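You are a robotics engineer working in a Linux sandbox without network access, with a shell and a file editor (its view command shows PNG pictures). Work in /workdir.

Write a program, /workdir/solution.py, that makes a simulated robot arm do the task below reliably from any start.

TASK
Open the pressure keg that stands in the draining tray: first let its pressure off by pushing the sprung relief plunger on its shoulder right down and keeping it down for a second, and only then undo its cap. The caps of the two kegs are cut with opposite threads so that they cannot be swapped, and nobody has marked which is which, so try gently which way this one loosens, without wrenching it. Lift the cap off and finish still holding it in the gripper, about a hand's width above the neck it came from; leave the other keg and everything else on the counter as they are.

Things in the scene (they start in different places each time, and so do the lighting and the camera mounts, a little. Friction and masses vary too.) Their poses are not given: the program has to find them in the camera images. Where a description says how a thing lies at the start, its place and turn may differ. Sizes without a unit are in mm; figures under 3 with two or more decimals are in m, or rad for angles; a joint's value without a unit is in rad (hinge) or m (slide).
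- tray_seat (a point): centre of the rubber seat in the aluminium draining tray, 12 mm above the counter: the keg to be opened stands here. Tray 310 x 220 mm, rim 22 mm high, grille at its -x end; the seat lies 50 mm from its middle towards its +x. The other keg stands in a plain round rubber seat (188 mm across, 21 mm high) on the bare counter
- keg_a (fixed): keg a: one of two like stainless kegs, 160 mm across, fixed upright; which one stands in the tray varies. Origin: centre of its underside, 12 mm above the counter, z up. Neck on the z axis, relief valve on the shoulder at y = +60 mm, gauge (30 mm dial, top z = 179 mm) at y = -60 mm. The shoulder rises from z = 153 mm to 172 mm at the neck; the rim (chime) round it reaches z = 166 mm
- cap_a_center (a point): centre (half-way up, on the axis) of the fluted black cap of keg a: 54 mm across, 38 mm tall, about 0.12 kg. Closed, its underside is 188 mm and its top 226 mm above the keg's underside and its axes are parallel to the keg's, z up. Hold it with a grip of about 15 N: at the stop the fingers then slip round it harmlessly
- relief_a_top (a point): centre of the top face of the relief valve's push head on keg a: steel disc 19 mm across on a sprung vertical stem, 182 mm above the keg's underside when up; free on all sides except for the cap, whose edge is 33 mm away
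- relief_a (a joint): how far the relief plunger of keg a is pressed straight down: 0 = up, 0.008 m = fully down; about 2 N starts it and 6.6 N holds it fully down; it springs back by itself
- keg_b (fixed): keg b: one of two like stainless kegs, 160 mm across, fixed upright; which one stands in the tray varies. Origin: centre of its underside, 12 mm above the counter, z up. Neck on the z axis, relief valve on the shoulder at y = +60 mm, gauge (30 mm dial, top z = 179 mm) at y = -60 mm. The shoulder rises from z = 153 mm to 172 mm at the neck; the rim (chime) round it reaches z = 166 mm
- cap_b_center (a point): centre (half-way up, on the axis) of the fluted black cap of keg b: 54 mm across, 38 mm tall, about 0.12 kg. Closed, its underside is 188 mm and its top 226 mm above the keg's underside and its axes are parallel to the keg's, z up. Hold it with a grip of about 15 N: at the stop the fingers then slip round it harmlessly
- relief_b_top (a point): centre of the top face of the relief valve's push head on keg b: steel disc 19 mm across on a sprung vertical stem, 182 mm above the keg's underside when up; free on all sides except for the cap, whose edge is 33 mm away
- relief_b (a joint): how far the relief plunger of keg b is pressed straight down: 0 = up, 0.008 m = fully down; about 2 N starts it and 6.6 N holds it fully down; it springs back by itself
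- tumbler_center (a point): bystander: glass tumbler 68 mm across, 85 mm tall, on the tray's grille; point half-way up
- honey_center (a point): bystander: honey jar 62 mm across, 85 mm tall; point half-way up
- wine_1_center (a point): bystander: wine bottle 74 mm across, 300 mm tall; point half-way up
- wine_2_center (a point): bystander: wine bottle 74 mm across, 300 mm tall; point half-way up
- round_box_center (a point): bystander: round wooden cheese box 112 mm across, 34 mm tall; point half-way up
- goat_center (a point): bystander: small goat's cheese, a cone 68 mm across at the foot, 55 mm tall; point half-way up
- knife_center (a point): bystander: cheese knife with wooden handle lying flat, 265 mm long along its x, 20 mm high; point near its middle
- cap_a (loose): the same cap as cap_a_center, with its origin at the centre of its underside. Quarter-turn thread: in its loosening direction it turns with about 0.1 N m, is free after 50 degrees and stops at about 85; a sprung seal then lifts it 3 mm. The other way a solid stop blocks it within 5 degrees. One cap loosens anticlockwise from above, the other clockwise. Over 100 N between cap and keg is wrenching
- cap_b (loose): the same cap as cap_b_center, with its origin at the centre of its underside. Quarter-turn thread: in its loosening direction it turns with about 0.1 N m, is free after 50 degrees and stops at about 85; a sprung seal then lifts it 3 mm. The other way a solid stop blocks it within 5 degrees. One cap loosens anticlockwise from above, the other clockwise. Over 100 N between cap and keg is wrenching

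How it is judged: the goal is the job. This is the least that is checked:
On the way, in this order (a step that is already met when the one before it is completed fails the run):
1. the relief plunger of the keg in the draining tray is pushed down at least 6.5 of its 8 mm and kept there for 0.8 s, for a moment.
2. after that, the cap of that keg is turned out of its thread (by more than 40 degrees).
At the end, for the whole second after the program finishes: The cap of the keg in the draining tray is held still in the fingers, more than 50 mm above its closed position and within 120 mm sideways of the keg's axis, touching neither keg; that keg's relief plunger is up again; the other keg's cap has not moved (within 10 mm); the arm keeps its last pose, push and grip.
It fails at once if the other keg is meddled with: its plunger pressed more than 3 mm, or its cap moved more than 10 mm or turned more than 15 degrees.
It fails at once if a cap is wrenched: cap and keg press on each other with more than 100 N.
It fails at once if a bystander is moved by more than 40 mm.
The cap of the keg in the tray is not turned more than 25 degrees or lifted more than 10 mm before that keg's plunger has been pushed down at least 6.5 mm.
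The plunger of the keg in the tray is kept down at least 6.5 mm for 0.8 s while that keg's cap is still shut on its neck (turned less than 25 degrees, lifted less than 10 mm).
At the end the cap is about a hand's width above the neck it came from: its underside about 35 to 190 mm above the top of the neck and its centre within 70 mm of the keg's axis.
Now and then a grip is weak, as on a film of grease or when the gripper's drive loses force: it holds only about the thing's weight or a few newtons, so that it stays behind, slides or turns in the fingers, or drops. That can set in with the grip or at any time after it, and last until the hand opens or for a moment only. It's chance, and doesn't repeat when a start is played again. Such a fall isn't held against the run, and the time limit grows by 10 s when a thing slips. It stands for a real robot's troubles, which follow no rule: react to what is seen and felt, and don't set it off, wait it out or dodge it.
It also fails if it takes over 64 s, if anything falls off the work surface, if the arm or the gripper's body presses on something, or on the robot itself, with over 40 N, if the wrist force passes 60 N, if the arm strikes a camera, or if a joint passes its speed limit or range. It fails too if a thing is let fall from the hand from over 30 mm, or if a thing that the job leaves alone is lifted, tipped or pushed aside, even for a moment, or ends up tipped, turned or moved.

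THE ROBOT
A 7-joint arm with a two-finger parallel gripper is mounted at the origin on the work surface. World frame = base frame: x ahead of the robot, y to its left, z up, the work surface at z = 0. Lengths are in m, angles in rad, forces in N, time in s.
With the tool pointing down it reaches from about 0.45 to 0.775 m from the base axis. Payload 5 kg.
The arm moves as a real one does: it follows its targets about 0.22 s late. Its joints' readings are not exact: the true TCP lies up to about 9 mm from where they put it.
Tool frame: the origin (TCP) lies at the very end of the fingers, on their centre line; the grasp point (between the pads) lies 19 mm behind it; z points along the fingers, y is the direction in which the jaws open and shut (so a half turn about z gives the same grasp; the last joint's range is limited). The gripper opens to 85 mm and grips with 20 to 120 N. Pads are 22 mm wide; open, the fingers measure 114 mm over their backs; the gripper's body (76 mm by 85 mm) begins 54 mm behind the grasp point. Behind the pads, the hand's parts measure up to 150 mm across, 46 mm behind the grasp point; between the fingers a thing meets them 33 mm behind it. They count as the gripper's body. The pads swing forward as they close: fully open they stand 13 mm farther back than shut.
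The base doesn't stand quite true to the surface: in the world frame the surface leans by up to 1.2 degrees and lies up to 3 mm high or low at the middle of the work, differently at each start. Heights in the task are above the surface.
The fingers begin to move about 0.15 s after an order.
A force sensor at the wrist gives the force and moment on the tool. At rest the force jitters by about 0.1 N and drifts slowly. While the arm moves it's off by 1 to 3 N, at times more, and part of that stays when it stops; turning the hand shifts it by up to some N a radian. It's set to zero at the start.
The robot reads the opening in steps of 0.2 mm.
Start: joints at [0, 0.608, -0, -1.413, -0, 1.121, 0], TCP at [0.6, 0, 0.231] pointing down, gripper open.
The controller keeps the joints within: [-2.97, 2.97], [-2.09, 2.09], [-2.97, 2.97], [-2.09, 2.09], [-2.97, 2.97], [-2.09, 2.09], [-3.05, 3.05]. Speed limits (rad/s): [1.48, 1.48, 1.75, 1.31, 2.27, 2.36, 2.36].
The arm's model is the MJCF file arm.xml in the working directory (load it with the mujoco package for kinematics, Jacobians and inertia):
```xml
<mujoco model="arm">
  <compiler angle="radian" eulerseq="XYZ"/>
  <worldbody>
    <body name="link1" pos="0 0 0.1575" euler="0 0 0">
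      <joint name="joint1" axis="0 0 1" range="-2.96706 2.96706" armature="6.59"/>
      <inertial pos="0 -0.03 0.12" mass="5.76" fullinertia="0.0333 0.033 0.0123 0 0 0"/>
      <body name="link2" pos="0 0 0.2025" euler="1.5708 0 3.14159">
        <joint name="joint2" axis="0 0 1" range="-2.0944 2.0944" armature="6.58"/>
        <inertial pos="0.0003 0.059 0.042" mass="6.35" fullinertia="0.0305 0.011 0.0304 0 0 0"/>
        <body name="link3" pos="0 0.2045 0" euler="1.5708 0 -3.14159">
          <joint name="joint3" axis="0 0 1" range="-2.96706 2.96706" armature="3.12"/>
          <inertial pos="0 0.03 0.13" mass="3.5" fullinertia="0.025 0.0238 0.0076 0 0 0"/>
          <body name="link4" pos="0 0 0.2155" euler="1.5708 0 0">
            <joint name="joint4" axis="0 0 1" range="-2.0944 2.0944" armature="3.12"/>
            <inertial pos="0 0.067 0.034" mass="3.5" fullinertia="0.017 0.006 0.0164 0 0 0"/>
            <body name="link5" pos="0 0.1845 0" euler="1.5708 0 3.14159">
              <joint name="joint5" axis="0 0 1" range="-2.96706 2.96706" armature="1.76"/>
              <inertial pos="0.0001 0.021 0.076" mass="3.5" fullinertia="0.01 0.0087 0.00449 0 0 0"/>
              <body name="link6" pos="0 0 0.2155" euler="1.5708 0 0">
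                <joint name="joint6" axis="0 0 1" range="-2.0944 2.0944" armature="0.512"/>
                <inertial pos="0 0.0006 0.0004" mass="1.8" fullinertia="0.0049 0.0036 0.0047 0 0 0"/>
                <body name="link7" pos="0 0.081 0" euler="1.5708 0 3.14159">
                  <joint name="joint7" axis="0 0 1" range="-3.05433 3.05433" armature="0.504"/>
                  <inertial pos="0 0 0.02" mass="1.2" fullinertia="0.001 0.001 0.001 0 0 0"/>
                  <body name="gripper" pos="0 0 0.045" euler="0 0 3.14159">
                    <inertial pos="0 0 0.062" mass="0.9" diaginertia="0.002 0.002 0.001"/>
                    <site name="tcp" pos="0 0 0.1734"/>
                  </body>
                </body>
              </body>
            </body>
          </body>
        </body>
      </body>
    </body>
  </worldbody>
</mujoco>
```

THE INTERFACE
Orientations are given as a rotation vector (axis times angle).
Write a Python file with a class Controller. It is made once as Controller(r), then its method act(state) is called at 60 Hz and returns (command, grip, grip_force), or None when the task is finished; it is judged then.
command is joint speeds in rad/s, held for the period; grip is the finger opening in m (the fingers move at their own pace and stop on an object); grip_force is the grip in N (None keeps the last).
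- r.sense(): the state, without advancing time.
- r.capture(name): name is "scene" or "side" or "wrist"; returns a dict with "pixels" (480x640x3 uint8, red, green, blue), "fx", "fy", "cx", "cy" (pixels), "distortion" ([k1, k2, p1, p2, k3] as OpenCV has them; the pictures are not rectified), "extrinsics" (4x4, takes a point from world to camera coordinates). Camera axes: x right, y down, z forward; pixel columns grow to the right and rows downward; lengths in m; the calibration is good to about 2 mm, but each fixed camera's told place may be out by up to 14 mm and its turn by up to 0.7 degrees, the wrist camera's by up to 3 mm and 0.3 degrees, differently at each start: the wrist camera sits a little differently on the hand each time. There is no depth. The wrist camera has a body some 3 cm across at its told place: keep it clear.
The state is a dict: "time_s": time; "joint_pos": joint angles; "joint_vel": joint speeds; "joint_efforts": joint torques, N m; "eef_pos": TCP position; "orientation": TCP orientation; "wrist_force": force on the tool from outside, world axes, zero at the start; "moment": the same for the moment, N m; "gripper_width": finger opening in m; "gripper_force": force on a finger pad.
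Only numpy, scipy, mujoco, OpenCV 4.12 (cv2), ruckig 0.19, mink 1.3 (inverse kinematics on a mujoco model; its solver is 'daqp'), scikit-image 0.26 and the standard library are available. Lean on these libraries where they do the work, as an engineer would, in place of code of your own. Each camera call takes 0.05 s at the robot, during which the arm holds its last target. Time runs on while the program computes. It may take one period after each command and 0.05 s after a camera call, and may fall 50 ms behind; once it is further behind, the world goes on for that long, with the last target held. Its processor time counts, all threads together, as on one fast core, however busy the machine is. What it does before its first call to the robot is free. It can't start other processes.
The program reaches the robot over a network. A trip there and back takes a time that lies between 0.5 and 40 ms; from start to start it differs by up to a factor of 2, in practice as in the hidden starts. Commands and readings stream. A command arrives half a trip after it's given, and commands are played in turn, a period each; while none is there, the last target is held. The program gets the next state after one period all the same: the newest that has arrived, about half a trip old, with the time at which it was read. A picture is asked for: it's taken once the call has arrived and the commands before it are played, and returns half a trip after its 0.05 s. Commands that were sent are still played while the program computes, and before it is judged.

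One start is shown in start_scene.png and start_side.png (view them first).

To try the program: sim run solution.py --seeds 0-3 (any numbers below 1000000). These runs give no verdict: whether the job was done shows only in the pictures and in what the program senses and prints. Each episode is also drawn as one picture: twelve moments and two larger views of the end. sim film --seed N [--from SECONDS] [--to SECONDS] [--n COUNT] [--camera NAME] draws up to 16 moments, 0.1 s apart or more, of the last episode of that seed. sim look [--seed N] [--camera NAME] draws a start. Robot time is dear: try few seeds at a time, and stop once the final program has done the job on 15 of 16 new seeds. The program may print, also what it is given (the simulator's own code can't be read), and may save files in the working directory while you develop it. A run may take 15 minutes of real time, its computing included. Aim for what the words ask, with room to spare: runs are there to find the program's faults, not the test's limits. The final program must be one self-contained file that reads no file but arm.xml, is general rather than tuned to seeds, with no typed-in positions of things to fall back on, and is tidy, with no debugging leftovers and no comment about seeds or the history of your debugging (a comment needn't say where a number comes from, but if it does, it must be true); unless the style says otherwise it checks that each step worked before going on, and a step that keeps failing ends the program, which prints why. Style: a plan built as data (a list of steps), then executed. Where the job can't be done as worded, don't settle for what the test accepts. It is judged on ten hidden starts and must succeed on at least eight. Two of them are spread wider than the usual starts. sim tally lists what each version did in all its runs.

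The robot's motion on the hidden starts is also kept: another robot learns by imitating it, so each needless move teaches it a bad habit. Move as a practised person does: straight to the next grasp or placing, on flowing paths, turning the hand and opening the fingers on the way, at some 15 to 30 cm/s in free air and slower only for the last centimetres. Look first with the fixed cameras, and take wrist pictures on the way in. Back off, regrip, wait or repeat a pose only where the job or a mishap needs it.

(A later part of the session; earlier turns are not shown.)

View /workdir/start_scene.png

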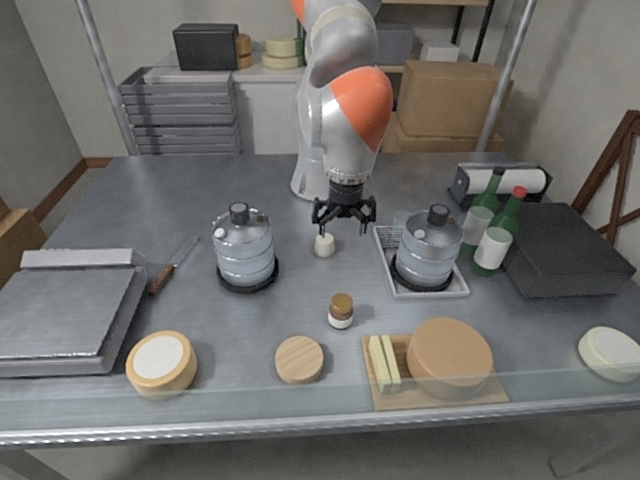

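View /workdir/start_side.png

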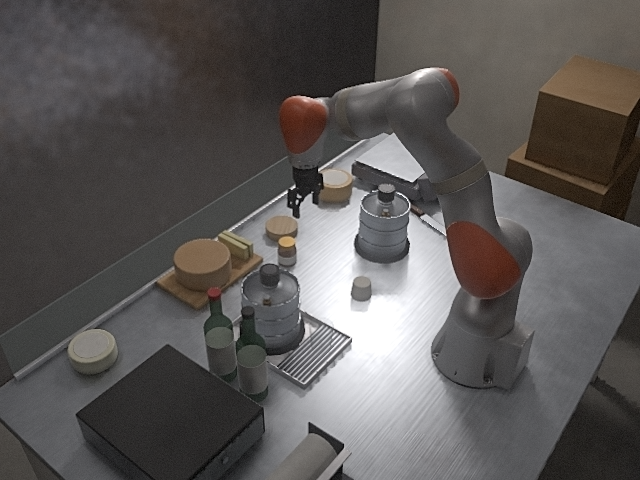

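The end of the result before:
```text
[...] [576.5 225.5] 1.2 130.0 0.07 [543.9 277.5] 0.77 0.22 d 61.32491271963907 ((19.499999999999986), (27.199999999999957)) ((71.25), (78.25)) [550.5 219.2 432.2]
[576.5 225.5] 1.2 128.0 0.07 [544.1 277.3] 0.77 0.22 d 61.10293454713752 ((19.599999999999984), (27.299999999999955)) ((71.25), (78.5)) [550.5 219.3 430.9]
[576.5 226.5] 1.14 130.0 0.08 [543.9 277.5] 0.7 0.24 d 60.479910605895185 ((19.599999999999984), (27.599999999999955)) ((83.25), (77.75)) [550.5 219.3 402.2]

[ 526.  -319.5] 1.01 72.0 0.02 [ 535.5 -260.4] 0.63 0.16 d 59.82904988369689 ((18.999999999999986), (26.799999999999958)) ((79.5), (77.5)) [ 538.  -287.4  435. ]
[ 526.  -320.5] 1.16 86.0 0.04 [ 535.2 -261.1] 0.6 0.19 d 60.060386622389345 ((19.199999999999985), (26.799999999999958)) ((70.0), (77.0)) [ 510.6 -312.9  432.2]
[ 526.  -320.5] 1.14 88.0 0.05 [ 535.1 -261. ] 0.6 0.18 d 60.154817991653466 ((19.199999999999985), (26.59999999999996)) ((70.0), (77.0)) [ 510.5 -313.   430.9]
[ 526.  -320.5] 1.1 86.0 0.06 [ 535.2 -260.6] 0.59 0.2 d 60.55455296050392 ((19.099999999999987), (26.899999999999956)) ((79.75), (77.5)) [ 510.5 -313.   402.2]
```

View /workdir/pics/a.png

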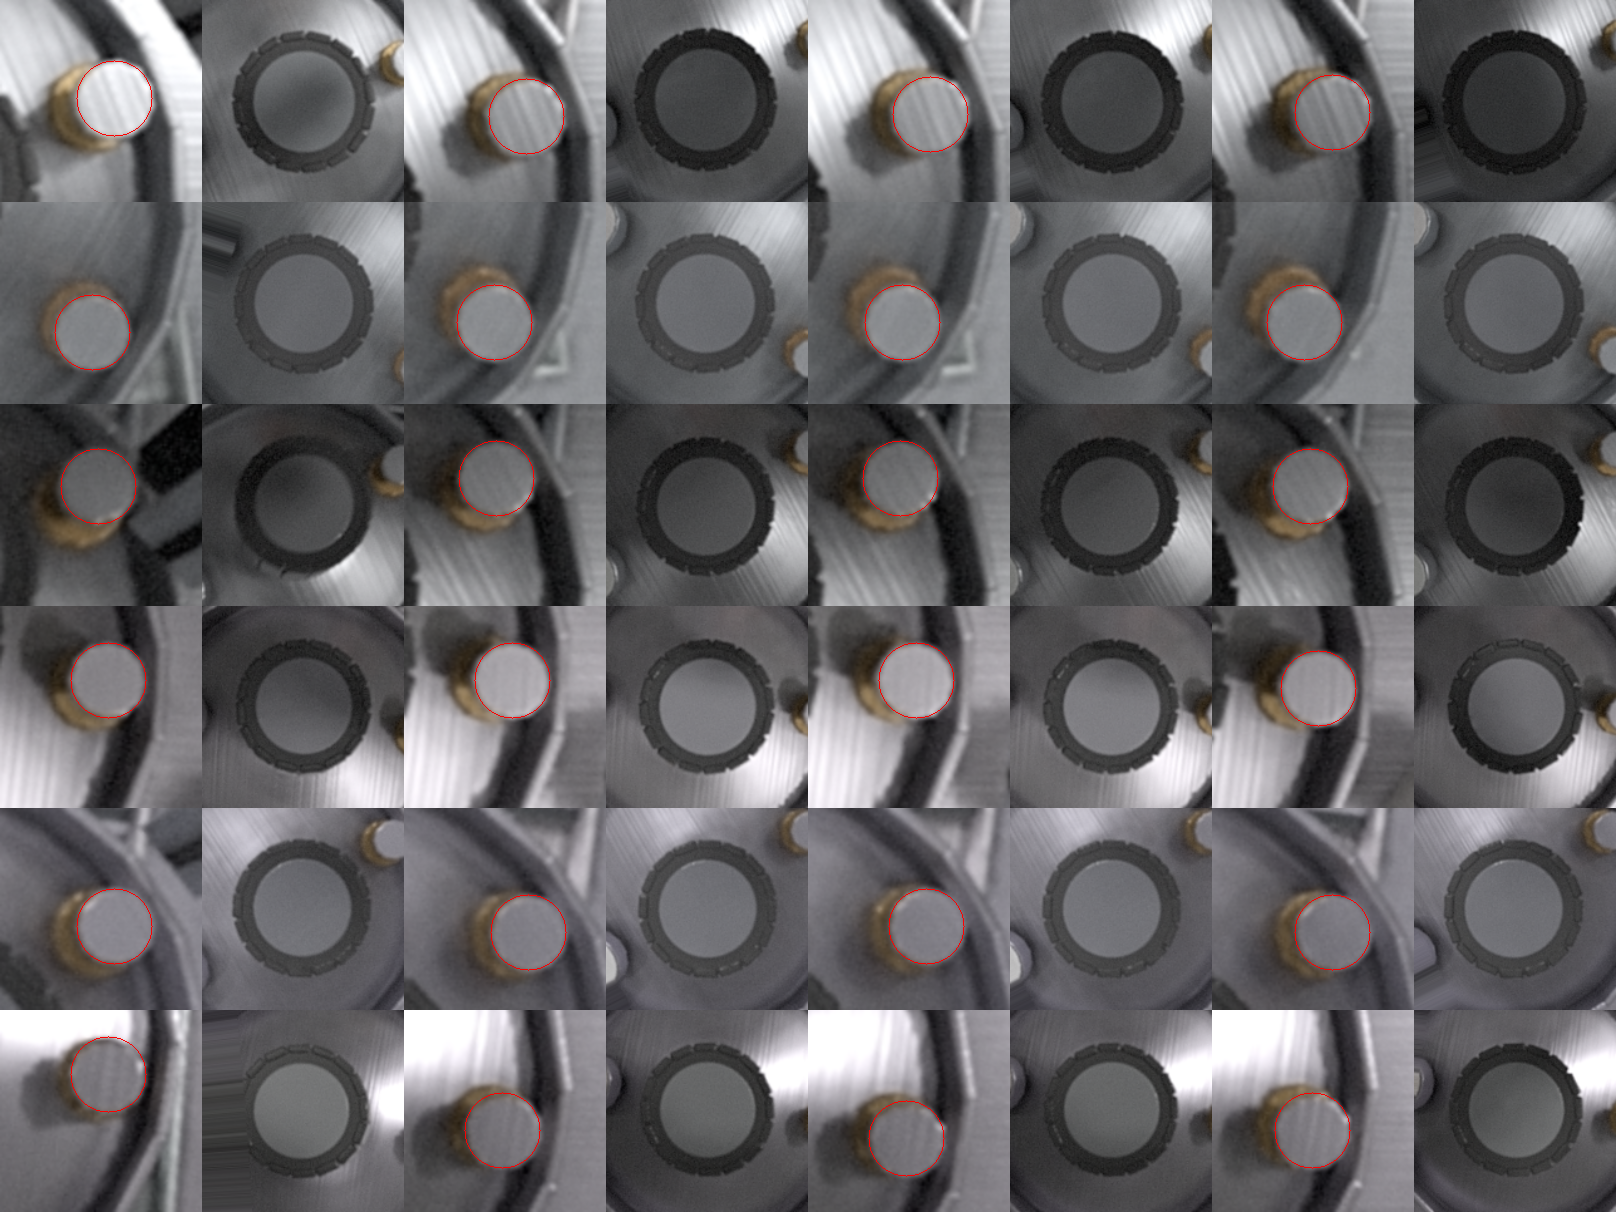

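```bash
cd /workdir; cat base.py > exp.py; cat >> exp.py <<'E'
def close_look(p, axis, bearing):
    st=.001;n=80
    im=p.patch(p.grey,axis,n,st,CAP_TOP_Z)
    S=circle_score(im,19.5,1.2)+circle_score(im,27,1.2)
    _,b,_,c=cv2.minMaxLoc(S);ax=axis+st*(np.array(c[::-1])-n)
    g=ax+.06*heading(bearing)
    S2=circle_score(p.patch(p.grey,g,70,.0005,.194),19,1.2)
    _,b2,_,c2=cv2.minMaxLoc(S2);q=g+.0005*(np.array(c2[::-1])-70)
    at=lambda xy,z,dz: xy+(p.eye[:2]-xy)*dz/(p.eye[2]-z)
    dz=optimize.brentq(lambda d:np.linalg.norm(at(ax,.238,d)-at(q,.194,d))-.06,-.1,.1)
    print('look',b,b2,dz)
    return at(ax,.238,dz),at(q,.194,dz),dz
import pickle
class Controller:
    def __init__(s,r):
        s.r=r; s.h=Hand(); s.grip=.085; s.log=[]; s.g=s.run(); s.ph=''; s.F=[]; s.zero=np.zeros(4); s.shots=[]
    def act(s,st):
        s.st=st; s.F.append(np.r_[st['wrist_force'],st['moment'][2]])
        if next(s.g,'end')=='end':
            pickle.dump(dict(shots=s.shots,log=s.log),open(f'data/e_{s.n}.pkl','wb')); return None
        v=s.h.step(); s.log.append((st,s.h.pose,s.ph,s.zero))
        return v,s.grip,20
    def f(s,n=3): return np.mean(s.F[-n:],0)-s.zero
    def tare(s): s.zero=np.mean(s.F[-8:],0)
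    def nudge(s,d):
        s.h.move.current_position=list(s.h.pose+d); s.h.move.target_position=list(np.array(s.h.move.target_position)+d)
    def give(s):
        s.nudge(np.r_[np.clip(s.f()[:3]*1e-4,-.005,.005)*DT,0])
    def run(s):
        s.h.start(s.st)
        sh=[s.r.capture(n) for n in('scene','side')]; s.n=int(sh[0]['pixels'].sum())
        axis,b=survey([Picture(x) for x in sh])
        yaw=wrap(b-np.pi); p=s.h.pose; s.grip=0
        goal=np.r_[axis+.06*heading(b),.29,yaw]
        s.h.aim([p[0],p[1],.3,0])
        while s.h.pose[2]<.245: yield
        s.h.aim(goal)
        while np.linalg.norm(s.st['eef_pos'][:2]-goal[:2])>.01: yield
        s.shots.append(s.r.capture('wrist'))
        ax,q,dz=close_look(Picture(s.shots[-1]),axis,b)
        top=.194+dz; print('top',top)
        s.ph='down'
        s.h.aim([*q,top+.012,yaw])
        while s.st['eef_pos'][2]>top+.014: yield
        s.tare(); s.ph='press'
        s.h.aim([*q,top-.02,yaw],.008)
        while s.f()[2]<9 and s.h.pose[2]>top-.0199: yield
        s.h.aim(s.h.pose); s.ph='hold'
        for i in range(70): yield
        bot=s.st['eef_pos'][2]; print('bottom',bot,bot+.008-top,s.f())
        s.ph='up'; s.h.aim([*q,bot+.016,yaw])
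        while s.st['eef_pos'][2]<bot+.009: yield
        s.grip=.085
        for i in range(25): yield
        q1=np.arctan2(ax[1],ax[0]); y0=np.clip(yaw,q1-1.3,q1+1.3)
        g=np.r_[ax,bot+.016,y0]; s.h.aim(g,.15); s.ph='in'
        while abs(s.st['eef_pos']-g[:3]).max()>.001: yield
        for i in range(10): yield
        s.tare(); s.grip=0; s.ph='grip'; s.shots.append(s.r.capture('wrist'))
        for i in range(80): s.give(); yield
        s.shots.append(s.r.capture('wrist'))
        for d in (1,-1):
            s.ph=f'turn{d}'
            s.h.aim(np.r_[s.h.pose[:3],y0+d*1.65],spin=.25)
            while d*s.f()[3]>-.35 and abs(s.h.pose[3]-y0-d*1.65)>.001:
                a=d*(yaw_of(s.st)-y0)
                s.h.aim(np.r_[s.h.pose[:3],y0+d*1.65],spin=.8 if .2<a<1.05 else .25)
                s.give(); yield
            a=d*(yaw_of(s.st)-y0); print(d,np.degrees(a))
            if a>1: break
        s.ph='relax'; s.h.aim(np.r_[s.h.pose[:3],yaw_of(s.st)-d*.05])
        for i in range(40): s.give(); yield
        s.shots.append(s.r.capture('wrist'))
        s.ph='lift'; z=s.h.pose[2]; s.h.aim(s.h.pose+[0,0,.11,0],.03)
        while s.st['eef_pos'][2]<z+.03 and s.f()[2]>-15: s.give(); yield
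        if s.f()[2]>-15:
            s.h.aim(s.h.move.target_position,.2)
            for i in range(70): yield
        s.shots.append(s.r.capture('wrist'))
E
cat > pl.py <<'E'
import pickle,sys,numpy as np,cv2
np.set_printoptions(precision=2,suppress=True,linewidth=200,floatmode='fixed',sign=' ')
d=pickle.load(open(sys.argv[1],'rb'));k=int(sys.argv[2]);t0=float(sys.argv[3]) if len(sys.argv)>3 else 0;t1=float(sys.argv[4]) if len(sys.argv)>4 else 99
for st,p,ph,z in d['log'][::k]:
    if not t0<=st['time_s']<=t1: continue
    R=cv2.Rodrigues(np.array(st['orientation']))[0];y=np.arctan2(R[1,0],R[0,0]);F=st['wrist_force']-z[:3];F=np.r_[(R.T@F)[:2],F[2]]
    print(f"{st['time_s']:.2f} {ph[:8]:8s} ref {p[0]*1e3:.1f} {p[1]*1e3:.1f} {p[2]*1e3:.1f} {np.degrees(p[3]):.1f} | {st['eef_pos'][2]*1e3:.1f} {np.degrees(y):.1f} F",F,f"Mz {st['moment'][2]-z[3]:.3f} w {st['gripper_width']*1e3:.1f} g {st['gripper_force']:.1f}")
E
sim run exp.py --seeds 0-1; python pl.py data/e_91567599.pkl 4 2.2
```

```text
seed 0: ran (18.73 s, 0.05 s of it while the program computed)
  peaks (forces smoothed over 0.04 s; joint_speed as a share of its limit): {'wrist_N': 47.07, 'joint_speed': 0.78}
  printed:
    look 1.1635020971298218 0.7220402956008911 0.012766572311202038
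    top 0.20676657231120205
    bottom 0.195885008032353 -0.0028815642788490303 [-1.05932779e+01 -2.31492879e+00  4.65753997e+01  1.19908492e-02]
    1 86.61617094891567
seed 1: ran (17.76 s, 0.05 s of it while the program computed)
  peaks (forces smoothed over 0.04 s; joint_speed as a share of its limit): {'wrist_N': 40.79, 'joint_speed': 0.74}
  printed:
    look 1.2506388425827026 0.7758191227912903 0.0036599616313264176
    top 0.19765996163132643
    bottom 0.19141484266894804 0.001754881037621614 [-9.75150690e+00  4.83411022e+00  4.01087524e+01  6.51819033e-03]
    1 5.7288698964411875
    -1 -275.4409065498716
seed 0 drawn, picture: /workdir/pics/film_24_0.png
seed 1 drawn, picture: /workdir/pics/film_24_1.png
2 run
2.20 down     ref 518.5 186.9 237.2 -68.0 | 272.7 -68.0 F [ 0.60  1.03  1.12] Mz -0.003 w 0.0 g 0.0
2.27 down     ref 521.4 185.6 227.8 -68.0 | 263.0 -68.0 F [-0.06 -0.47  1.19] Mz -0.005 w 0.0 g 0.0
2.33 down     ref 524.3 184.2 221.8 -68.0 | 252.4 -68.0 F [-0.64 -1.24  0.08] Mz -0.000 w 0.0 g 0.0
2.40 down     ref 526.4 183.0 219.2 -68.0 | 242.3 -68.0 F [ 0.85 -0.24 -1.65] Mz -0.014 w 0.0 g 0.0
2.47 down     ref 526.9 182.5 218.8 -68.0 | 233.9 -68.0 F [ 0.36 -0.54 -1.00] Mz -0.009 w 0.0 g 0.0
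2.53 down     ref 526.9 182.5 218.8 -68.0 | 227.9 -68.0 F [ 0.49  1.11 -0.66] Mz -0.009 w 0.0 g 0.0
2.60 down     ref 526.9 182.5 218.8 -68.0 | 223.9 -68.0 F [ 1.30 -0.08 -0.88] Mz -0.010 w 0.0 g 0.0
2.67 down     ref 526.9 182.5 218.8 -68.0 | 221.6 -68.0 F [ 0.80 -0.43 -0.63] Mz 0.001 w 0.0 g 0.0
2.73 press    ref 526.9 182.5 218.7 -68.0 | 220.3 -68.0 F [-0.26 -0.22 -0.14] Mz -0.000 w 0.0 g 0.0
2.80 press    ref 526.9 182.5 218.3 -68.0 | 219.6 -68.0 F [-0.02 -0.14  0.25] Mz -0.002 w 0.0 g 0.0
2.87 press    ref 526.9 182.5 217.7 -68.0 | 219.2 -68.0 F [ 0.03  0.30  0.77] Mz -0.001 w 0.0 g 0.0
2.93 press    ref 526.9 182.5 217.2 -68.0 | 218.8 -68.0 F [-0.18 -0.02  0.69] Mz -0.009 w 0.0 g 0.0
3.00 press    ref 526.9 182.5 216.7 -68.0 | 218.3 -68.0 F [ 0.22  0.41  0.84] Mz 0.000 w 0.0 g 0.0
3.07 press    ref 526.9 182.5 216.1 -68.0 | 217.8 -68.0 F [-0.30 -0.02  0.76] Mz -0.007 w 0.0 g 0.0
3.13 press    ref 526.9 182.5 215.6 -68.0 | 217.4 -68.0 F [-0.21  0.13  0.53] Mz -0.000 w 0.0 g 0.0
3.20 press    ref 526.9 182.5 215.1 -68.0 | 216.8 -68.0 F [ 0.05  0.30  0.70] Mz -0.000 w 0.0 g 0.0
3.27 press    ref 526.9 182.5 214.5 -68.0 | 216.3 -68.0 F [-0.07 -0.03  0.96] Mz -0.002 w 0.0 g 0.0
3.33 press    ref 526.9 182.5 214.0 -68.0 | 215.8 -68.0 F [-0.01  0.10  0.58] Mz -0.006 w 0.0 g 0.0
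3.40 press    ref 526.9 182.5 213.5 -68.0 | 215.2 -68.0 F [-0.05  0.36  0.93] Mz -0.000 w 0.0 g 0.0
3.47 press    ref 526.9 182.5 212.9 -68.0 | 214.7 -68.0 F [-0.31  0.30  0.69] Mz 0.002 w 0.0 g 0.0
3.53 press    ref 526.9 182.5 212.4 -68.0 | 214.2 -68.0 F [-0.27 -0.07  0.43] Mz -0.005 w 0.0 g 0.0
3.60 press    ref 526.9 182.5 211.9 -68.0 | 213.7 -68.0 F [-0.41  0.39  0.43] Mz 0.004 w 0.0 g 0.0
3.67 press    ref 526.9 182.5 211.3 -68.0 | 213.1 -68.0 F [-0.14  0.24  0.49] Mz 0.002 w 0.0 g 0.0
3.73 press    ref 526.9 182.5 210.8 -68.0 | 212.6 -68.0 F [-0.18  0.15  0.62] Mz -0.003 w 0.0 g 0.0
3.80 press    ref 526.9 182.5 210.3 -68.0 | 212.1 -68.0 F [-0.01  0.09  0.80] Mz 0.003 w 0.0 g 0.0
3.87 press    ref 526.9 182.5 209.7 -68.0 | 211.5 -68.0 F [-0.09  0.02  0.55] Mz -0.007 w 0.0 g 0.0
3.93 press    ref 526.9 182.5 209.2 -68.0 | 211.0 -68.0 F [-0.38  0.32  0.36] Mz 0.001 w 0.0 g 0.0
4.00 press    ref 526.9 182.5 208.7 -68.0 | 210.5 -68.0 F [-0.55  0.42  0.69] Mz -0.006 w 0.0 g 0.0
4.07 press    ref 526.9 182.5 208.1 -68.0 | 209.9 -68.0 F [-0.19  0.15  1.20] Mz 0.000 w 0.0 g 0.0
4.13 press    ref 526.9 182.5 207.6 -68.0 | 209.4 -68.0 F [ 0.49  0.29  0.76] Mz -0.003 w 0.0 g 0.0
4.20 press    ref 526.9 182.5 207.1 -68.0 | 208.9 -68.0 F [ 0.00 -0.00  0.95] Mz -0.002 w 0.0 g 0.0
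4.27 press    ref 526.9 182.5 206.5 -68.0 | 208.3 -68.0 F [ 0.11  0.03  0.87] Mz -0.003 w 0.0 g 0.0
4.33 press    ref 526.9 182.5 206.0 -68.0 | 207.8 -68.0 F [-0.23  0.24  0.64] Mz 0.002 w 0.0 g 0.0
4.40 press    ref 526.9 182.5 205.5 -68.0 | 207.3 -68.0 F [-0.42  0.41  0.76] Mz 0.000 w 0.0 g 0.0
4.47 press    ref 526.9 182.5 204.9 -68.0 | 206.7 -68.0 F [-0.41  0.07  0.36] Mz 0.010 w 0.0 g 0.0
4.53 press    ref 526.9 182.5 204.4 -68.0 | 206.2 -68.0 F [-0.35 -0.05  0.55] Mz 0.001 w 0.0 g 0.0
4.60 press    ref 526.9 182.5 203.9 -68.0 | 205.6 -68.0 F [-0.25 -0.11  0.71] Mz -0.002 w 0.0 g 0.0
4.67 press    ref 526.9 182.5 203.3 -68.0 | 205.1 -68.0 F [ 0.22  0.33  0.50] Mz -0.003 w 0.0 g 0.0
4.73 press    ref 526.9 182.5 202.8 -68.0 | 204.6 -68.0 F [ 0.00  0.23  2.65] Mz 0.004 w -0.0 g 0.8
4.80 press    ref 526.9 182.5 202.3 -68.0 | 204.1 -68.0 F [-0.24  0.52  2.45] Mz 0.001 w -0.0 g 1.0
4.87 press    ref 526.9 182.5 201.7 -68.0 | 203.6 -68.0 F [-0.16  0.43  3.08] Mz 0.001 w -0.0 g 1.1
4.93 press    ref 526.9 182.5 201.2 -68.0 | 203.1 -68.0 F [-0.65  0.09  3.33] Mz -0.005 w -0.0 g 1.3
5.00 press    ref 526.9 182.5 200.7 -68.0 | 202.5 -68.0 F [-0.30  0.37  3.61] Mz -0.002 w -0.0 g 1.4
5.07 press    ref 526.9 182.5 200.1 -68.0 | 202.0 -68.0 F [-0.28  0.48  3.54] Mz 0.004 w -0.0 g 1.6
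5.13 press    ref 526.9 182.5 199.6 -68.0 | 201.5 -68.0 F [-0.57  0.95  3.89] Mz -0.006 w -0.0 g 1.7
5.20 press    ref 526.9 182.5 199.1 -68.0 | 201.0 -68.0 F [-0.33  0.73  4.30] Mz -0.004 w -0.0 g 1.9
5.27 press    ref 526.9 182.5 198.5 -68.0 | 200.4 -68.0 F [-0.23  0.45  4.94] Mz 0.002 w -0.0 g 2.0
5.33 press    ref 526.9 182.5 198.0 -68.0 | 199.9 -68.0 F [-0.68  0.49  5.00] Mz 0.008 w -0.0 g 2.2
5.40 press    ref 526.9 182.5 197.5 -68.0 | 199.4 -68.0 F [-1.20  0.61  5.13] Mz 0.002 w -0.0 g 2.4
5.47 press    ref 526.9 182.5 196.9 -68.0 | 198.9 -68.0 F [-0.90  0.70  5.86] Mz -0.004 w -0.0 g 2.5
5.53 press    ref 526.9 182.5 196.4 -68.0 | 198.4 -68.0 F [-0.78  0.49  6.17] Mz 0.006 w -0.0 g 2.7
5.60 press    ref 526.9 182.5 195.9 -68.0 | 197.8 -68.0 F [-0.99  0.72  6.48] Mz 0.002 w -0.0 g 2.8
5.67 press    ref 526.9 182.5 195.3 -68.0 | 197.3 -68.0 F [-1.03  0.36  7.01] Mz 0.005 w -0.0 g 3.0
5.73 press    ref 526.9 182.5 194.8 -68.0 | 196.8 -68.0 F [-0.80  0.34  7.50] Mz 0.001 w -0.0 g 3.1
5.80 hold     ref 526.9 182.5 194.3 -68.0 | 196.4 -68.0 F [-1.34  2.75 18.78] Mz 0.007 w 0.0 g 9.0
5.87 hold     ref 526.9 182.5 194.4 -68.0 | 196.2 -68.0 F [-1.42  5.73 30.00] Mz 0.003 w 0.0 g 14.6
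5.93 hold     ref 526.9 182.5 194.5 -68.0 | 196.0 -68.0 F [-1.76  7.91 39.00] Mz 0.003 w 0.0 g 19.1
6.00 hold     ref 526.9 182.5 194.5 -68.0 | 195.9 -68.0 F [-1.68  9.13 42.94] Mz 0.010 w 0.0 g 21.0
6.07 hold     ref 526.9 182.5 194.5 -68.0 | 195.9 -68.0 F [-1.79  9.88 44.70] Mz 0.004 w 0.0 g 21.9
6.13 hold     ref 526.9 182.5 194.5 -68.0 | 195.9 -68.0 F [-1.79 10.27 45.48] Mz 0.003 w 0.0 g 22.4
6.20 hold     ref 526.9 182.5 194.5 -68.0 | 195.9 -68.0 F [-1.83 10.33 45.98] Mz 0.014 w 0.0 g 22.6
6.27 hold     ref 526.9 182.5 194.5 -68.0 | 195.9 -68.0 F [-1.66 10.48 46.17] Mz 0.012 w 0.0 g 22.7
6.33 hold     ref 526.9 182.5 194.5 -68.0 | 195.9 -68.0 F [-1.74 10.43 46.27] Mz 0.009 w 0.0 g 22.8
6.40 hold     ref 526.9 182.5 194.5 -68.0 | 195.9 -68.0 F [-1.75 10.56 46.35] Mz 0.009 w 0.0 g 22.8
6.47 hold     ref 526.9 182.5 194.5 -68.0 | 195.9 -68.0 F [-1.83 10.57 46.51] Mz 0.011 w 0.0 g 22.8
6.53 hold     ref 526.9 182.5 194.5 -68.0 | 195.9 -68.0 F [-1.76 10.53 46.56] Mz 0.007 w 0.0 g 22.9
6.60 hold     ref 526.9 182.5 194.5 -68.0 | 195.9 -68.0 F [-1.75 10.53 46.50] Mz 0.020 w 0.0 g 22.9
6.67 hold     ref 526.9 182.5 194.5 -68.0 | 195.9 -68.0 F [-1.71 10.61 46.44] Mz 0.006 w 0.0 g 22.9
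6.73 hold     ref 526.9 182.5 194.5 -68.0 | 195.9 -68.0 F [-1.75 10.50 46.62] Mz 0.017 w 0.0 g 22.9
6.80 hold     ref 526.9 182.5 194.5 -68.0 | 195.9 -68.0 F [-1.84 10.56 46.62] Mz 0.013 w 0.0 g 22.9
6.87 hold     ref 526.9 182.5 194.5 -68.0 | 195.9 -68.0 F [-1.81 10.63 46.50] Mz 0.007 w 0.0 g 22.9
6.93 hold     ref 526.9 182.5 194.5 -68.0 | 195.9 -68.0 F [-1.82 10.58 46.60] Mz 0.014 w 0.0 g 22.9
7.00 up       ref 526.9 182.5 194.8 -68.0 | 195.9 -68.0 F [-2.00 10.58 46.56] Mz 0.013 w 0.0 g 22.9
7.07 up       ref 526.9 182.5 196.9 -68.0 | 195.9 -68.0 F [-1.79 10.63 46.10] Mz 0.011 w 0.0 g 22.7
7.13 up       ref 526.9 182.5 201.2 -68.0 | 196.0 -68.0 F [-1.84  9.31 38.37] Mz 0.006 w 0.0 g 18.8
7.20 up       ref 526.9 182.5 206.2 -68.0 | 196.6 -68.0 F [-1.26  2.42  8.34] Mz 0.011 w -0.0 g 4.0
7.27 up       ref 526.9 182.5 210.2 -68.0 | 198.4 -68.0 F [-1.35  0.83  4.94] Mz 0.000 w -0.0 g 2.5
7.33 up       ref 526.9 182.5 211.7 -68.0 | 201.5 -68.0 F [ 0.00  0.72  3.62] Mz 0.003 w -0.0 g 1.6
7.40 up       ref 526.9 182.5 211.9 -68.0 | 204.9 -68.0 F [-0.44  1.12  2.17] Mz -0.006 w -0.0 g 0.1
7.47 up       ref 526.9 182.5 211.9 -68.0 | 207.7 -68.0 F [-0.62  0.25  1.10] Mz -0.000 w 0.0 g 0.0
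7.53 up       ref 526.9 182.5 211.9 -68.0 | 209.5 -68.0 F [-0.43 -0.15  0.96] Mz -0.001 w 0.0 g 0.0
7.60 up       ref 526.9 182.5 211.9 -68.0 | 210.5 -68.0 F [-0.27  0.04  0.68] Mz 0.002 w 5.9 g 0.0
7.67 up       ref 526.9 182.5 211.9 -68.0 | 211.1 -68.0 F [-0.33  0.16  0.44] Mz 0.000 w 15.8 g 0.0
7.73 up       ref 526.9 182.5 211.9 -68.0 | 211.5 -68.0 F [-0.43 -0.03  0.84] Mz -0.002 w 25.8 g 0.0
7.80 up       ref 526.9 182.5 211.9 -68.0 | 211.7 -68.0 F [-0.34 -0.20  0.74] Mz 0.001 w 35.7 g 0.0
7.87 in       ref 527.0 182.2 211.9 -68.0 | 211.8 -68.0 F [-0.18 -0.03  0.77] Mz 0.003 w 45.8 g 0.0
7.93 in       ref 527.7 180.1 211.9 -67.7 | 211.8 -68.0 F [-0.40 -0.17  0.69] Mz -0.004 w 55.7 g 0.0
8.00 in       ref 529.6 174.8 211.9 -67.1 | 211.8 -68.0 F [-0.62  0.24  0.68] Mz 0.000 w 65.4 g 0.0
8.07 in       ref 532.6 166.4 211.9 -66.2 | 211.9 -67.8 F [-1.69  0.09  0.69] Mz 0.006 w 74.5 g 0.0
8.13 in       ref 536.1 156.6 211.9 -65.0 | 211.9 -67.5 F [-1.20  0.57  0.64] Mz -0.005 w 83.2 g 0.0
8.20 in       ref 539.6 146.6 211.9 -63.9 | 211.9 -66.9 F [-2.08  0.75  1.04] Mz -0.001 w 84.9 g 0.0
8.27 in       ref 542.9 137.3 211.9 -62.8 | 211.9 -66.1 F [-0.66 -0.44  0.47] Mz -0.004 w 84.9 g 0.0
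8.33 in       ref 545.4 130.4 211.9 -62.0 | 211.9 -65.2 F [ 1.28  0.64  1.52] Mz -0.007 w 84.9 g 0.0
8.40 in       ref 546.6 126.9 211.9 -61.6 | 211.9 -64.2 F [ 0.59  0.30  1.99] Mz 0.006 w 84.9 g 0.0
8.47 in       ref 546.9 126.0 211.9 -61.5 | 211.9 -63.3 F [ 0.46  1.29  0.73] Mz 0.004 w 84.9 g 0.0
8.53 in       ref 546.9 126.0 211.9 -61.5 | 211.9 -62.7 F [ 0.17 -0.00  0.12] Mz -0.003 w 84.9 g 0.0
8.60 in       ref 546.9 126.0 211.9 -61.5 | 211.9 -62.2 F [ 1.13  0.25  0.26] Mz 0.001 w 84.9 g 0.0
8.67 in       ref 546.9 126.0 211.9 -61.5 | 211.9 -61.9 F [ 0.75  0.42  0.20] Mz 0.001 w 84.9 g 0.0
8.73 in       ref 546.9 126.0 211.9 -61.5 | 211.9 -61.7 F [ 0.18 -0.35  1.07] Mz 0.000 w 84.9 g 0.0
8.80 in       ref 546.9 126.0 211.9 -61.5 | 211.9 -61.6 F [-0.06 -0.14  0.60] Mz -0.004 w 84.9 g 0.0
8.87 in       ref 546.9 126.0 211.9 -61.5 | 211.9 -61.6 F [-0.32  0.24  0.48] Mz -0.001 w 84.9 g 0.0
8.93 in       ref 546.9 126.0 211.9 -61.5 | 211.9 -61.6 F [-0.43  0.41  0.77] Mz 0.005 w 84.9 g 0.0
9.05 grip     ref 546.9 125.9 211.9 -61.5 | 211.9 -61.5 F [ 0.15  0.04  0.08] Mz -0.001 w 84.9 g 0.0
9.12 grip     ref 546.9 125.9 211.9 -61.5 | 211.9 -61.5 F [ 0.13 -0.01  0.02] Mz -0.005 w 84.9 g 0.0
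9.18 grip     ref 546.9 125.9 211.9 -61.5 | 211.9 -61.5 F [ 0.03 -0.09  0.01] Mz -0.003 w 83.6 g 0.0
9.25 grip     ref 546.9 125.9 211.9 -61.5 | 211.9 -61.5 F [-0.01 -0.07  0.15] Mz 0.002 w 75.1 g 0.0
9.32 grip     ref 546.9 125.9 211.9 -61.5 | 211.9 -61.5 F [ 0.07 -0.09  0.02] Mz -0.004 w 65.7 g 0.0
9.38 grip     ref 546.9 125.9 211.9 -61.5 | 211.9 -61.5 F [-0.26  0.36  0.97] Mz 0.002 w 56.1 g 1.1
9.45 grip     ref 547.0 126.0 211.9 -61.5 | 212.1 -61.5 F [-0.06 -1.78  4.35] Mz -0.017 w 53.8 g 21.5
9.52 grip     ref 547.0 126.0 212.0 -61.5 | 212.1 -61.5 F [-0.06 -1.49  4.27] Mz -0.017 w 53.8 g 21.5
9.58 grip     ref 547.0 126.0 212.0 -61.5 | 212.1 -61.5 F [-0.03 -1.56  3.91] Mz -0.012 w 53.8 g 21.5
9.65 grip     ref 547.0 126.0 212.0 -61.5 | 212.1 -61.5 F [ 0.06 -1.53  3.49] Mz -0.018 w 53.8 g 21.5
9.72 grip     ref 547.0 126.0 212.0 -61.5 | 212.1 -61.5 F [-0.03 -1.58  2.87] Mz -0.013 w 53.8 g 21.4
9.78 grip     ref 547.0 126.0 212.1 -61.5 | 212.1 -61.5 F [ 0.02 -1.64  2.34] Mz -0.020 w 53.8 g 21.4
9.85 grip     ref 547.0 126.0 212.1 -61.5 | 212.1 -61.5 F [ 0.04 -1.80  2.02] Mz -0.015 w 53.8 g 21.3
9.92 grip     ref 547.0 126.0 212.1 -61.5 | 212.1 -61.5 F [-0.03 -1.70  1.55] Mz -0.012 w 53.8 g 21.3
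9.98 grip     ref 547.0 126.0 212.1 -61.5 | 212.2 -61.5 F [-0.04 -1.71  1.19] Mz -0.015 w 53.8 g 21.3
10.05 grip     ref 547.0 126.0 212.1 -61.5 | 212.2 -61.5 F [ 0.04 -1.59  0.91] Mz -0.013 w 53.8 g 21.2
10.12 grip     ref 547.1 126.0 212.1 -61.5 | 212.2 -61.5 F [ 0.15 -1.71  0.78] Mz -0.022 w 53.8 g 21.2
10.18 grip     ref 547.1 126.0 212.1 -61.5 | 212.2 -61.5 F [ 0.02 -1.59  0.51] Mz -0.013 w 53.8 g 21.2
10.25 grip     ref 547.1 126.0 212.1 -61.5 | 212.2 -61.5 F [-0.07 -1.36  0.64] Mz -0.011 w 53.8 g 21.2
10.32 grip     ref 547.1 126.0 212.1 -61.5 | 212.2 -61.5 F [ 0.01 -1.33  0.38] Mz -0.020 w 53.8 g 21.2
10.43 turn1    ref 547.1 126.0 212.1 -61.5 | 212.2 -61.5 F [ 0.03 -1.27  0.31] Mz -0.012 w 53.8 g 21.2
10.50 turn1    ref 547.1 126.0 212.1 -60.9 | 212.2 -61.5 F [-0.13 -1.28  0.46] Mz -0.011 w 53.8 g 21.2
10.57 turn1    ref 547.1 126.0 212.1 -60.0 | 212.2 -61.5 F [-0.14 -1.04  0.39] Mz -0.041 w 53.8 g 21.2
10.63 turn1    ref 547.1 126.0 212.1 -59.0 | 212.2 -61.2 F [ 0.42 -1.09  0.51] Mz -0.112 w 53.8 g 21.1
10.70 turn1    ref 547.1 126.0 212.1 -58.0 | 212.2 -60.7 F [ 0.07 -1.14  0.99] Mz -0.120 w 53.8 g 21.1
10.77 turn1    ref 547.1 126.1 212.1 -57.1 | 212.2 -60.0 F [-0.76 -0.03  0.97] Mz -0.101 w 53.8 g 21.2
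10.83 turn1    ref 547.1 126.1 212.1 -56.1 | 212.2 -59.2 F [-0.72  0.06  0.56] Mz -0.108 w 53.8 g 21.2
10.90 turn1    ref 547.1 126.1 212.1 -55.2 | 212.2 -58.3 F [-0.47 -0.31  0.71] Mz -0.106 w 53.8 g 21.2
10.97 turn1    ref 547.1 126.1 212.1 -54.2 | 212.2 -57.4 F [-1.11 -0.23  0.57] Mz -0.115 w 53.8 g 21.2
11.03 turn1    ref 547.1 126.1 212.2 -53.3 | 212.2 -56.5 F [-0.67  0.23  0.95] Mz -0.105 w 53.8 g 21.2
11.10 turn1    ref 547.1 126.1 212.2 -52.3 | 212.2 -55.5 F [-0.74  0.56  0.53] Mz -0.107 w 53.8 g 21.2
11.17 turn1    ref 547.1 126.1 212.2 -51.4 | 212.2 -54.6 F [-1.97  0.71  0.58] Mz -0.111 w 53.8 g 21.2
11.23 turn1    ref 547.1 126.1 212.2 -50.4 | 212.2 -53.6 F [-1.87  0.19  0.81] Mz -0.112 w 53.8 g 21.2
11.30 turn1    ref 547.1 126.1 212.2 -49.5 | 212.2 -52.7 F [-1.21  0.91  0.98] Mz -0.104 w 53.8 g 21.2
11.37 turn1    ref 547.1 126.1 212.2 -48.5 | 212.2 -51.7 F [-1.38  0.64  0.61] Mz -0.094 w 53.8 g 21.2
11.43 turn1    ref 547.1 126.1 212.2 -47.5 | 212.2 -50.8 F [-1.06  0.39 -0.04] Mz -0.108 w 53.8 g 21.2
11.50 turn1    ref 547.1 126.1 212.2 -46.6 | 212.2 -49.8 F [-1.26  0.42 -0.47] Mz -0.094 w 53.8 g 21.2
11.57 turn1    ref 547.0 126.1 212.2 -45.2 | 212.2 -48.9 F [-1.66  0.38  0.54] Mz -0.101 w 53.8 g 21.2
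11.63 turn1    ref 547.0 126.1 212.2 -42.8 | 212.2 -47.9 F [-1.17  0.66  1.39] Mz -0.096 w 53.8 g 21.2
11.70 turn1    ref 547.0 126.1 212.2 -39.9 | 212.2 -46.7 F [-1.18  0.89  0.92] Mz -0.106 w 53.8 g 21.2
11.77 turn1    ref 547.0 126.1 212.2 -36.8 | 212.2 -45.0 F [-1.08  0.98  0.86] Mz -0.099 w 53.8 g 21.2
11.83 turn1    ref 547.0 126.1 212.2 -33.7 | 212.2 -42.8 F [-1.51  1.12  0.61] Mz -0.092 w 53.8 g 21.2
11.90 turn1    ref 547.0 126.1 212.2 -30.7 | 212.2 -40.3 F [-0.78  0.45  0.71] Mz -0.088 w 53.8 g 21.2
11.97 turn1    ref 547.0 126.1 212.2 -27.6 | 212.2 -37.6 F [-1.09  0.41  0.25] Mz -0.091 w 53.8 g 21.2
12.03 turn1    ref 547.0 126.1 212.2 -24.6 | 212.2 -34.7 F [-1.19  1.09  0.18] Mz -0.074 w 53.8 g 21.2
12.10 turn1    ref 547.0 126.1 212.2 -21.5 | 212.2 -31.7 F [-1.32  0.21  0.38] Mz -0.076 w 53.8 g 21.2
12.17 turn1    ref 547.0 126.1 212.2 -18.5 | 212.2 -28.7 F [-1.08  0.44  0.33] Mz -0.060 w 53.8 g 21.2
12.23 turn1    ref 547.0 126.1 212.2 -15.4 | 212.2 -25.7 F [-1.09  0.14  1.77] Mz -0.055 w 53.8 g 21.2
12.30 turn1    ref 547.0 126.1 212.2 -12.4 | 212.3 -22.7 F [-1.01  0.23  1.39] Mz -0.032 w 53.8 g 21.2
12.37 turn1    ref 547.0 126.1 212.3 -9.3 | 212.3 -19.6 F [-0.58  0.03  2.28] Mz -0.027 w 53.8 g 21.3
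12.43 turn1    ref 547.0 126.1 212.3 -6.2 | 212.4 -16.6 F [-0.90  0.47  5.02] Mz -0.015 w 53.8 g 21.4
12.50 turn1    ref 546.9 126.1 212.3 -3.2 | 212.4 -13.5 F [-0.66 -0.14  5.17] Mz -0.025 w 53.8 g 21.4
12.57 turn1    ref 546.9 126.1 212.4 -0.1 | 212.4 -10.5 F [-0.51 -0.83  5.32] Mz -0.022 w 53.8 g 21.4
12.63 turn1    ref 546.9 126.1 212.4 2.9 | 212.5 -7.4 F [-0.75  0.33  5.96] Mz -0.016 w 53.8 g 21.4
12.70 turn1    ref 546.9 126.1 212.4 6.0 | 212.5 -4.4 F [-0.38  1.83  5.36] Mz -0.024 w 53.8 g 21.4
12.77 turn1    ref 546.9 126.1 212.5 9.0 | 212.5 -1.3 F [-0.86  0.85  5.54] Mz -0.021 w 53.8 g 21.4
12.83 turn1    ref 546.9 126.1 212.5 11.8 | 212.6 1.8 F [-1.18  0.54  5.90] Mz -0.023 w 53.8 g 21.4
12.90 turn1    ref 546.9 126.1 212.5 13.7 | 212.6 4.8 F [-0.59  0.64  4.80] Mz -0.024 w 53.8 g 21.4
12.97 turn1    ref 546.9 126.1 212.6 14.2 | 212.6 7.7 F [ 0.11  0.99  6.18] Mz -0.008 w 53.8 g 21.4
13.03 turn1    ref 546.9 126.1 212.6 13.8 | 212.7 10.1 F [-0.39  1.05  5.64] Mz -0.012 w 53.8 g 21.4
13.10 turn1    ref 546.9 126.1 212.6 13.3 | 212.7 11.7 F [-0.21  0.18  4.98] Mz -0.020 w 53.8 g 21.4
13.17 turn1    ref 546.9 126.1 212.7 13.4 | 212.7 12.6 F [-0.64  0.56  5.53] Mz -0.019 w 53.8 g 21.4
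13.23 turn1    ref 546.9 126.1 212.7 14.3 | 212.8 13.0 F [-0.47  0.60  5.09] Mz -0.021 w 53.8 g 21.4
13.30 turn1    ref 546.9 126.1 212.7 15.2 | 212.8 13.3 F [-0.34  0.90  4.79] Mz -0.013 w 53.8 g 21.4
13.37 turn1    ref 546.9 126.1 212.8 16.2 | 212.8 13.7 F [-0.53  0.49  4.99] Mz -0.020 w 53.8 g 21.4
13.43 turn1    ref 546.9 126.1 212.8 17.1 | 212.9 14.3 F [-0.88  0.24  5.58] Mz -0.023 w 53.8 g 21.4
13.50 turn1    ref 546.9 126.1 212.9 18.1 | 212.9 15.1 F [-0.80  0.33  5.01] Mz -0.018 w 53.8 g 21.4
13.57 turn1    ref 546.9 126.1 212.9 19.1 | 213.0 16.0 F [-0.80  0.29  4.95] Mz -0.013 w 53.8 g 21.4
13.63 turn1    ref 546.9 126.1 212.9 20.0 | 213.0 16.9 F [-0.90  0.51  4.79] Mz -0.024 w 53.8 g 21.4
13.70 turn1    ref 546.9 126.1 213.0 21.0 | 213.0 17.8 F [-0.63  0.70  4.97] Mz -0.025 w 53.8 g 21.4
13.77 turn1    ref 546.9 126.0 213.0 21.9 | 213.1 18.7 F [-0.97  0.66  5.75] Mz -0.019 w 53.8 g 21.4
13.83 turn1    ref 546.9 126.0 213.0 22.9 | 213.1 19.7 F [-2.21  1.27  5.07] Mz -0.050 w 53.8 g 21.3
13.90 turn1    ref 546.9 126.0 213.1 23.8 | 213.1 20.6 F [-3.39  1.79  5.34] Mz -0.079 w 53.8 g 21.3
13.97 turn1    ref 546.8 126.0 213.1 24.8 | 213.1 21.5 F [-5.09  2.05  6.07] Mz -0.109 w 53.8 g 21.3
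14.03 turn1    ref 546.8 126.0 213.1 25.7 | 213.1 22.5 F [-6.36  2.78  5.62] Mz -0.128 w 53.8 g 21.3
14.10 turn1    ref 546.8 125.9 213.2 26.7 | 213.1 23.4 F [-8.02  3.27  6.44] Mz -0.157 w 53.8 g 21.3
14.17 turn1    ref 546.7 125.9 213.2 27.7 | 213.1 24.4 F [-9.06  3.76  6.08] Mz -0.234 w 53.8 g 21.3
14.23 relax    ref 546.7 125.8 213.2 28.6 | 213.1 25.3 F [-9.53  3.97  5.07] Mz -0.500 w 53.8 g 21.1
14.30 relax    ref 546.7 125.8 213.3 29.1 | 213.1 26.3 F [-6.53  3.45  3.45] Mz -0.728 w 53.8 g 20.7
14.37 relax    ref 546.6 125.8 213.3 28.6 | 213.2 27.2 F [-4.42  3.53  1.72] Mz -0.917 w 53.8 g 21.0
14.43 relax    ref 546.6 125.7 213.3 26.9 | 213.2 27.9 F [-4.46  3.28  0.44] Mz -1.003 w 53.6 g 21.1
14.50 relax    ref 546.6 125.7 213.3 24.8 | 213.2 28.0 F [-4.19  2.87  0.97] Mz -0.866 w 53.6 g 21.0
14.57 relax    ref 546.6 125.7 213.3 23.0 | 213.2 27.5 F [-3.72  3.07  0.61] Mz -0.385 w 53.6 g 21.1
14.63 relax    ref 546.6 125.6 213.3 22.3 | 213.3 26.4 F [-4.11  2.18  3.63] Mz -0.081 w 53.6 g 21.5
14.70 relax    ref 546.5 125.6 213.4 22.2 | 213.4 25.1 F [-3.13  0.96  4.34] Mz -0.025 w 53.6 g 21.6
14.77 relax    ref 546.5 125.6 213.4 22.2 | 213.4 24.0 F [-2.19  0.02  5.28] Mz -0.001 w 53.6 g 21.6
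14.83 relax    ref 546.5 125.6 213.4 22.2 | 213.5 23.3 F [-2.08 -0.56  4.49] Mz 0.005 w 53.6 g 21.6
14.95 lift     ref 546.5 125.6 213.5 22.2 | 213.5 22.6 F [-1.25 -0.76  4.72] Mz 0.018 w 53.6 g 21.6
15.02 lift     ref 546.5 125.6 214.4 22.2 | 213.6 22.4 F [-1.21 -0.82  4.60] Mz 0.014 w 53.6 g 21.6
15.08 lift     ref 546.5 125.6 216.4 22.2 | 213.7 22.4 F [-0.75 -1.27  4.69] Mz 0.017 w 53.6 g 21.7
15.15 lift     ref 546.5 125.6 218.4 22.2 | 214.1 22.3 F [-0.82 -1.25  4.19] Mz 0.026 w 53.6 g 21.7
15.22 lift     ref 546.5 125.6 220.5 22.2 | 215.1 22.3 F [-0.31 -0.66  3.65] Mz 0.017 w 53.6 g 21.6
15.28 lift     ref 546.5 125.6 222.5 22.2 | 216.4 22.3 F [-0.31 -0.89 -1.12] Mz 0.007 w 53.6 g 21.3
15.35 lift     ref 546.5 125.6 224.5 22.2 | 218.1 22.2 F [-0.36 -0.31 -1.22] Mz 0.007 w 53.6 g 21.3
15.42 lift     ref 546.5 125.6 226.4 22.2 | 219.9 22.2 F [-0.75 -0.49 -0.32] Mz 0.015 w 53.6 g 21.3
15.48 lift     ref 546.4 125.6 228.4 22.2 | 221.8 22.2 F [-0.70 -0.83 -0.45] Mz -0.002 w 53.6 g 21.3
15.55 lift     ref 546.4 125.6 230.4 22.2 | 223.7 22.2 F [-0.74 -0.20 -1.17] Mz 0.006 w 53.6 g 21.3
15.62 lift     ref 546.4 125.6 232.4 22.2 | 225.7 22.2 F [ 0.46 -0.25 -0.44] Mz 0.001 w 53.6 g 21.3
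15.68 lift     ref 546.4 125.6 234.4 22.2 | 227.7 22.2 F [ 0.13 -0.41 -1.15] Mz -0.001 w 53.6 g 21.3
15.75 lift     ref 546.4 125.6 236.4 22.2 | 229.6 22.2 F [ 0.16 -0.24 -0.94] Mz 0.005 w 53.6 g 21.3
15.82 lift     ref 546.4 125.6 238.4 22.2 | 231.6 22.2 F [-0.26 -0.67 -0.76] Mz 0.005 w 53.6 g 21.3
15.88 lift     ref 546.4 125.6 240.4 22.2 | 233.6 22.2 F [ 0.13 -0.68 -1.00] Mz 0.006 w 53.6 g 21.3
15.95 lift     ref 546.4 125.6 242.4 22.2 | 235.6 22.2 F [-0.12 -1.01 -1.00] Mz 0.012 w 53.6 g 21.3
16.02 lift     ref 546.4 125.6 244.4 22.2 | 237.6 22.2 F [-0.76 -0.59 -0.80] Mz 0.005 w 53.6 g 21.3
16.08 lift     ref 546.4 125.6 246.4 22.2 | 239.6 22.2 F [ 0.07 -0.28 -0.90] Mz 0.013 w 53.6 g 21.3
16.15 lift     ref 546.4 125.6 248.4 22.2 | 241.6 22.2 F [-0.03 -0.60 -1.18] Mz 0.010 w 53.6 g 21.3
16.22 lift     ref 546.4 125.6 250.4 22.2 | 243.6 22.2 F [-0.38 -0.39 -0.96] Mz 0.009 w 53.6 g 21.3
16.28 lift     ref 546.4 125.6 253.0 22.2 | 245.6 22.2 F [-0.44 -0.36 -0.95] Mz 0.008 w 53.6 g 21.3
16.35 lift     ref 546.4 125.6 257.8 22.2 | 247.6 22.2 F [-0.47 -0.31 -0.91] Mz 0.005 w 53.6 g 21.3
16.42 lift     ref 546.4 125.6 266.0 22.2 | 250.0 22.2 F [-1.12 -0.15 -1.10] Mz 0.010 w 53.6 g 21.3
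16.48 lift     ref 546.4 125.6 277.2 22.2 | 253.4 22.2 F [-0.05 -0.57 -2.26] Mz 0.006 w 53.6 g 21.3
16.55 lift     ref 546.4 125.6 289.9 22.2 | 258.8 22.2 F [-0.88 -1.06 -2.23] Mz 0.009 w 53.6 g 21.3
16.62 lift     ref 546.4 125.6 302.3 22.2 | 266.5 22.2 F [-0.82 -0.31 -2.64] Mz 0.000 w 53.6 g 21.3
16.68 lift     ref 546.4 125.6 312.5 22.2 | 276.2 22.2 F [-1.48 -1.59 -0.95] Mz 0.005 w 53.6 g 21.3
16.75 lift     ref 546.4 125.6 319.3 22.2 | 286.9 22.2 F [-0.61 -0.97 -0.29] Mz 0.001 w 53.6 g 21.3
16.82 lift     ref 546.4 125.6 322.7 22.2 | 297.3 22.2 F [ 0.22 -1.02  0.89] Mz 0.008 w 53.6 g 21.3
16.88 lift     ref 546.4 125.6 323.5 22.2 | 306.3 22.2 F [ 0.54 -0.01  0.55] Mz 0.006 w 53.6 g 21.3
16.95 lift     ref 546.4 125.6 323.5 22.2 | 313.1 22.2 F [-0.49 -0.05  0.21] Mz 0.002 w 53.6 g 21.3
17.02 lift     ref 546.4 125.6 323.5 22.2 | 317.5 22.2 F [-0.57 -0.65  0.44] Mz -0.001 w 53.6 g 21.3
17.08 lift     ref 546.4 125.6 323.5 22.2 | 320.1 22.2 F [-0.34 -0.32  0.55] Mz 0.010 w 53.6 g 21.3
17.15 lift     ref 546.4 125.6 323.5 22.2 | 321.6 22.2 F [-0.50 -1.04 -0.09] Mz 0.010 w 53.6 g 21.3
17.22 lift     ref 546.4 125.6 323.5 22.2 | 322.5 22.2 F [-0.37 -0.64 -0.89] Mz 0.003 w 53.6 g 21.3
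17.28 lift     ref 546.4 125.6 323.5 22.2 | 322.9 22.2 F [-0.39 -0.81 -0.74] Mz 0.004 w 53.6 g 21.3
17.35 lift     ref 546.4 125.6 323.5 22.2 | 323.2 22.2 F [-0.41 -0.61 -1.00] Mz 0.001 w 53.6 g 21.3
```

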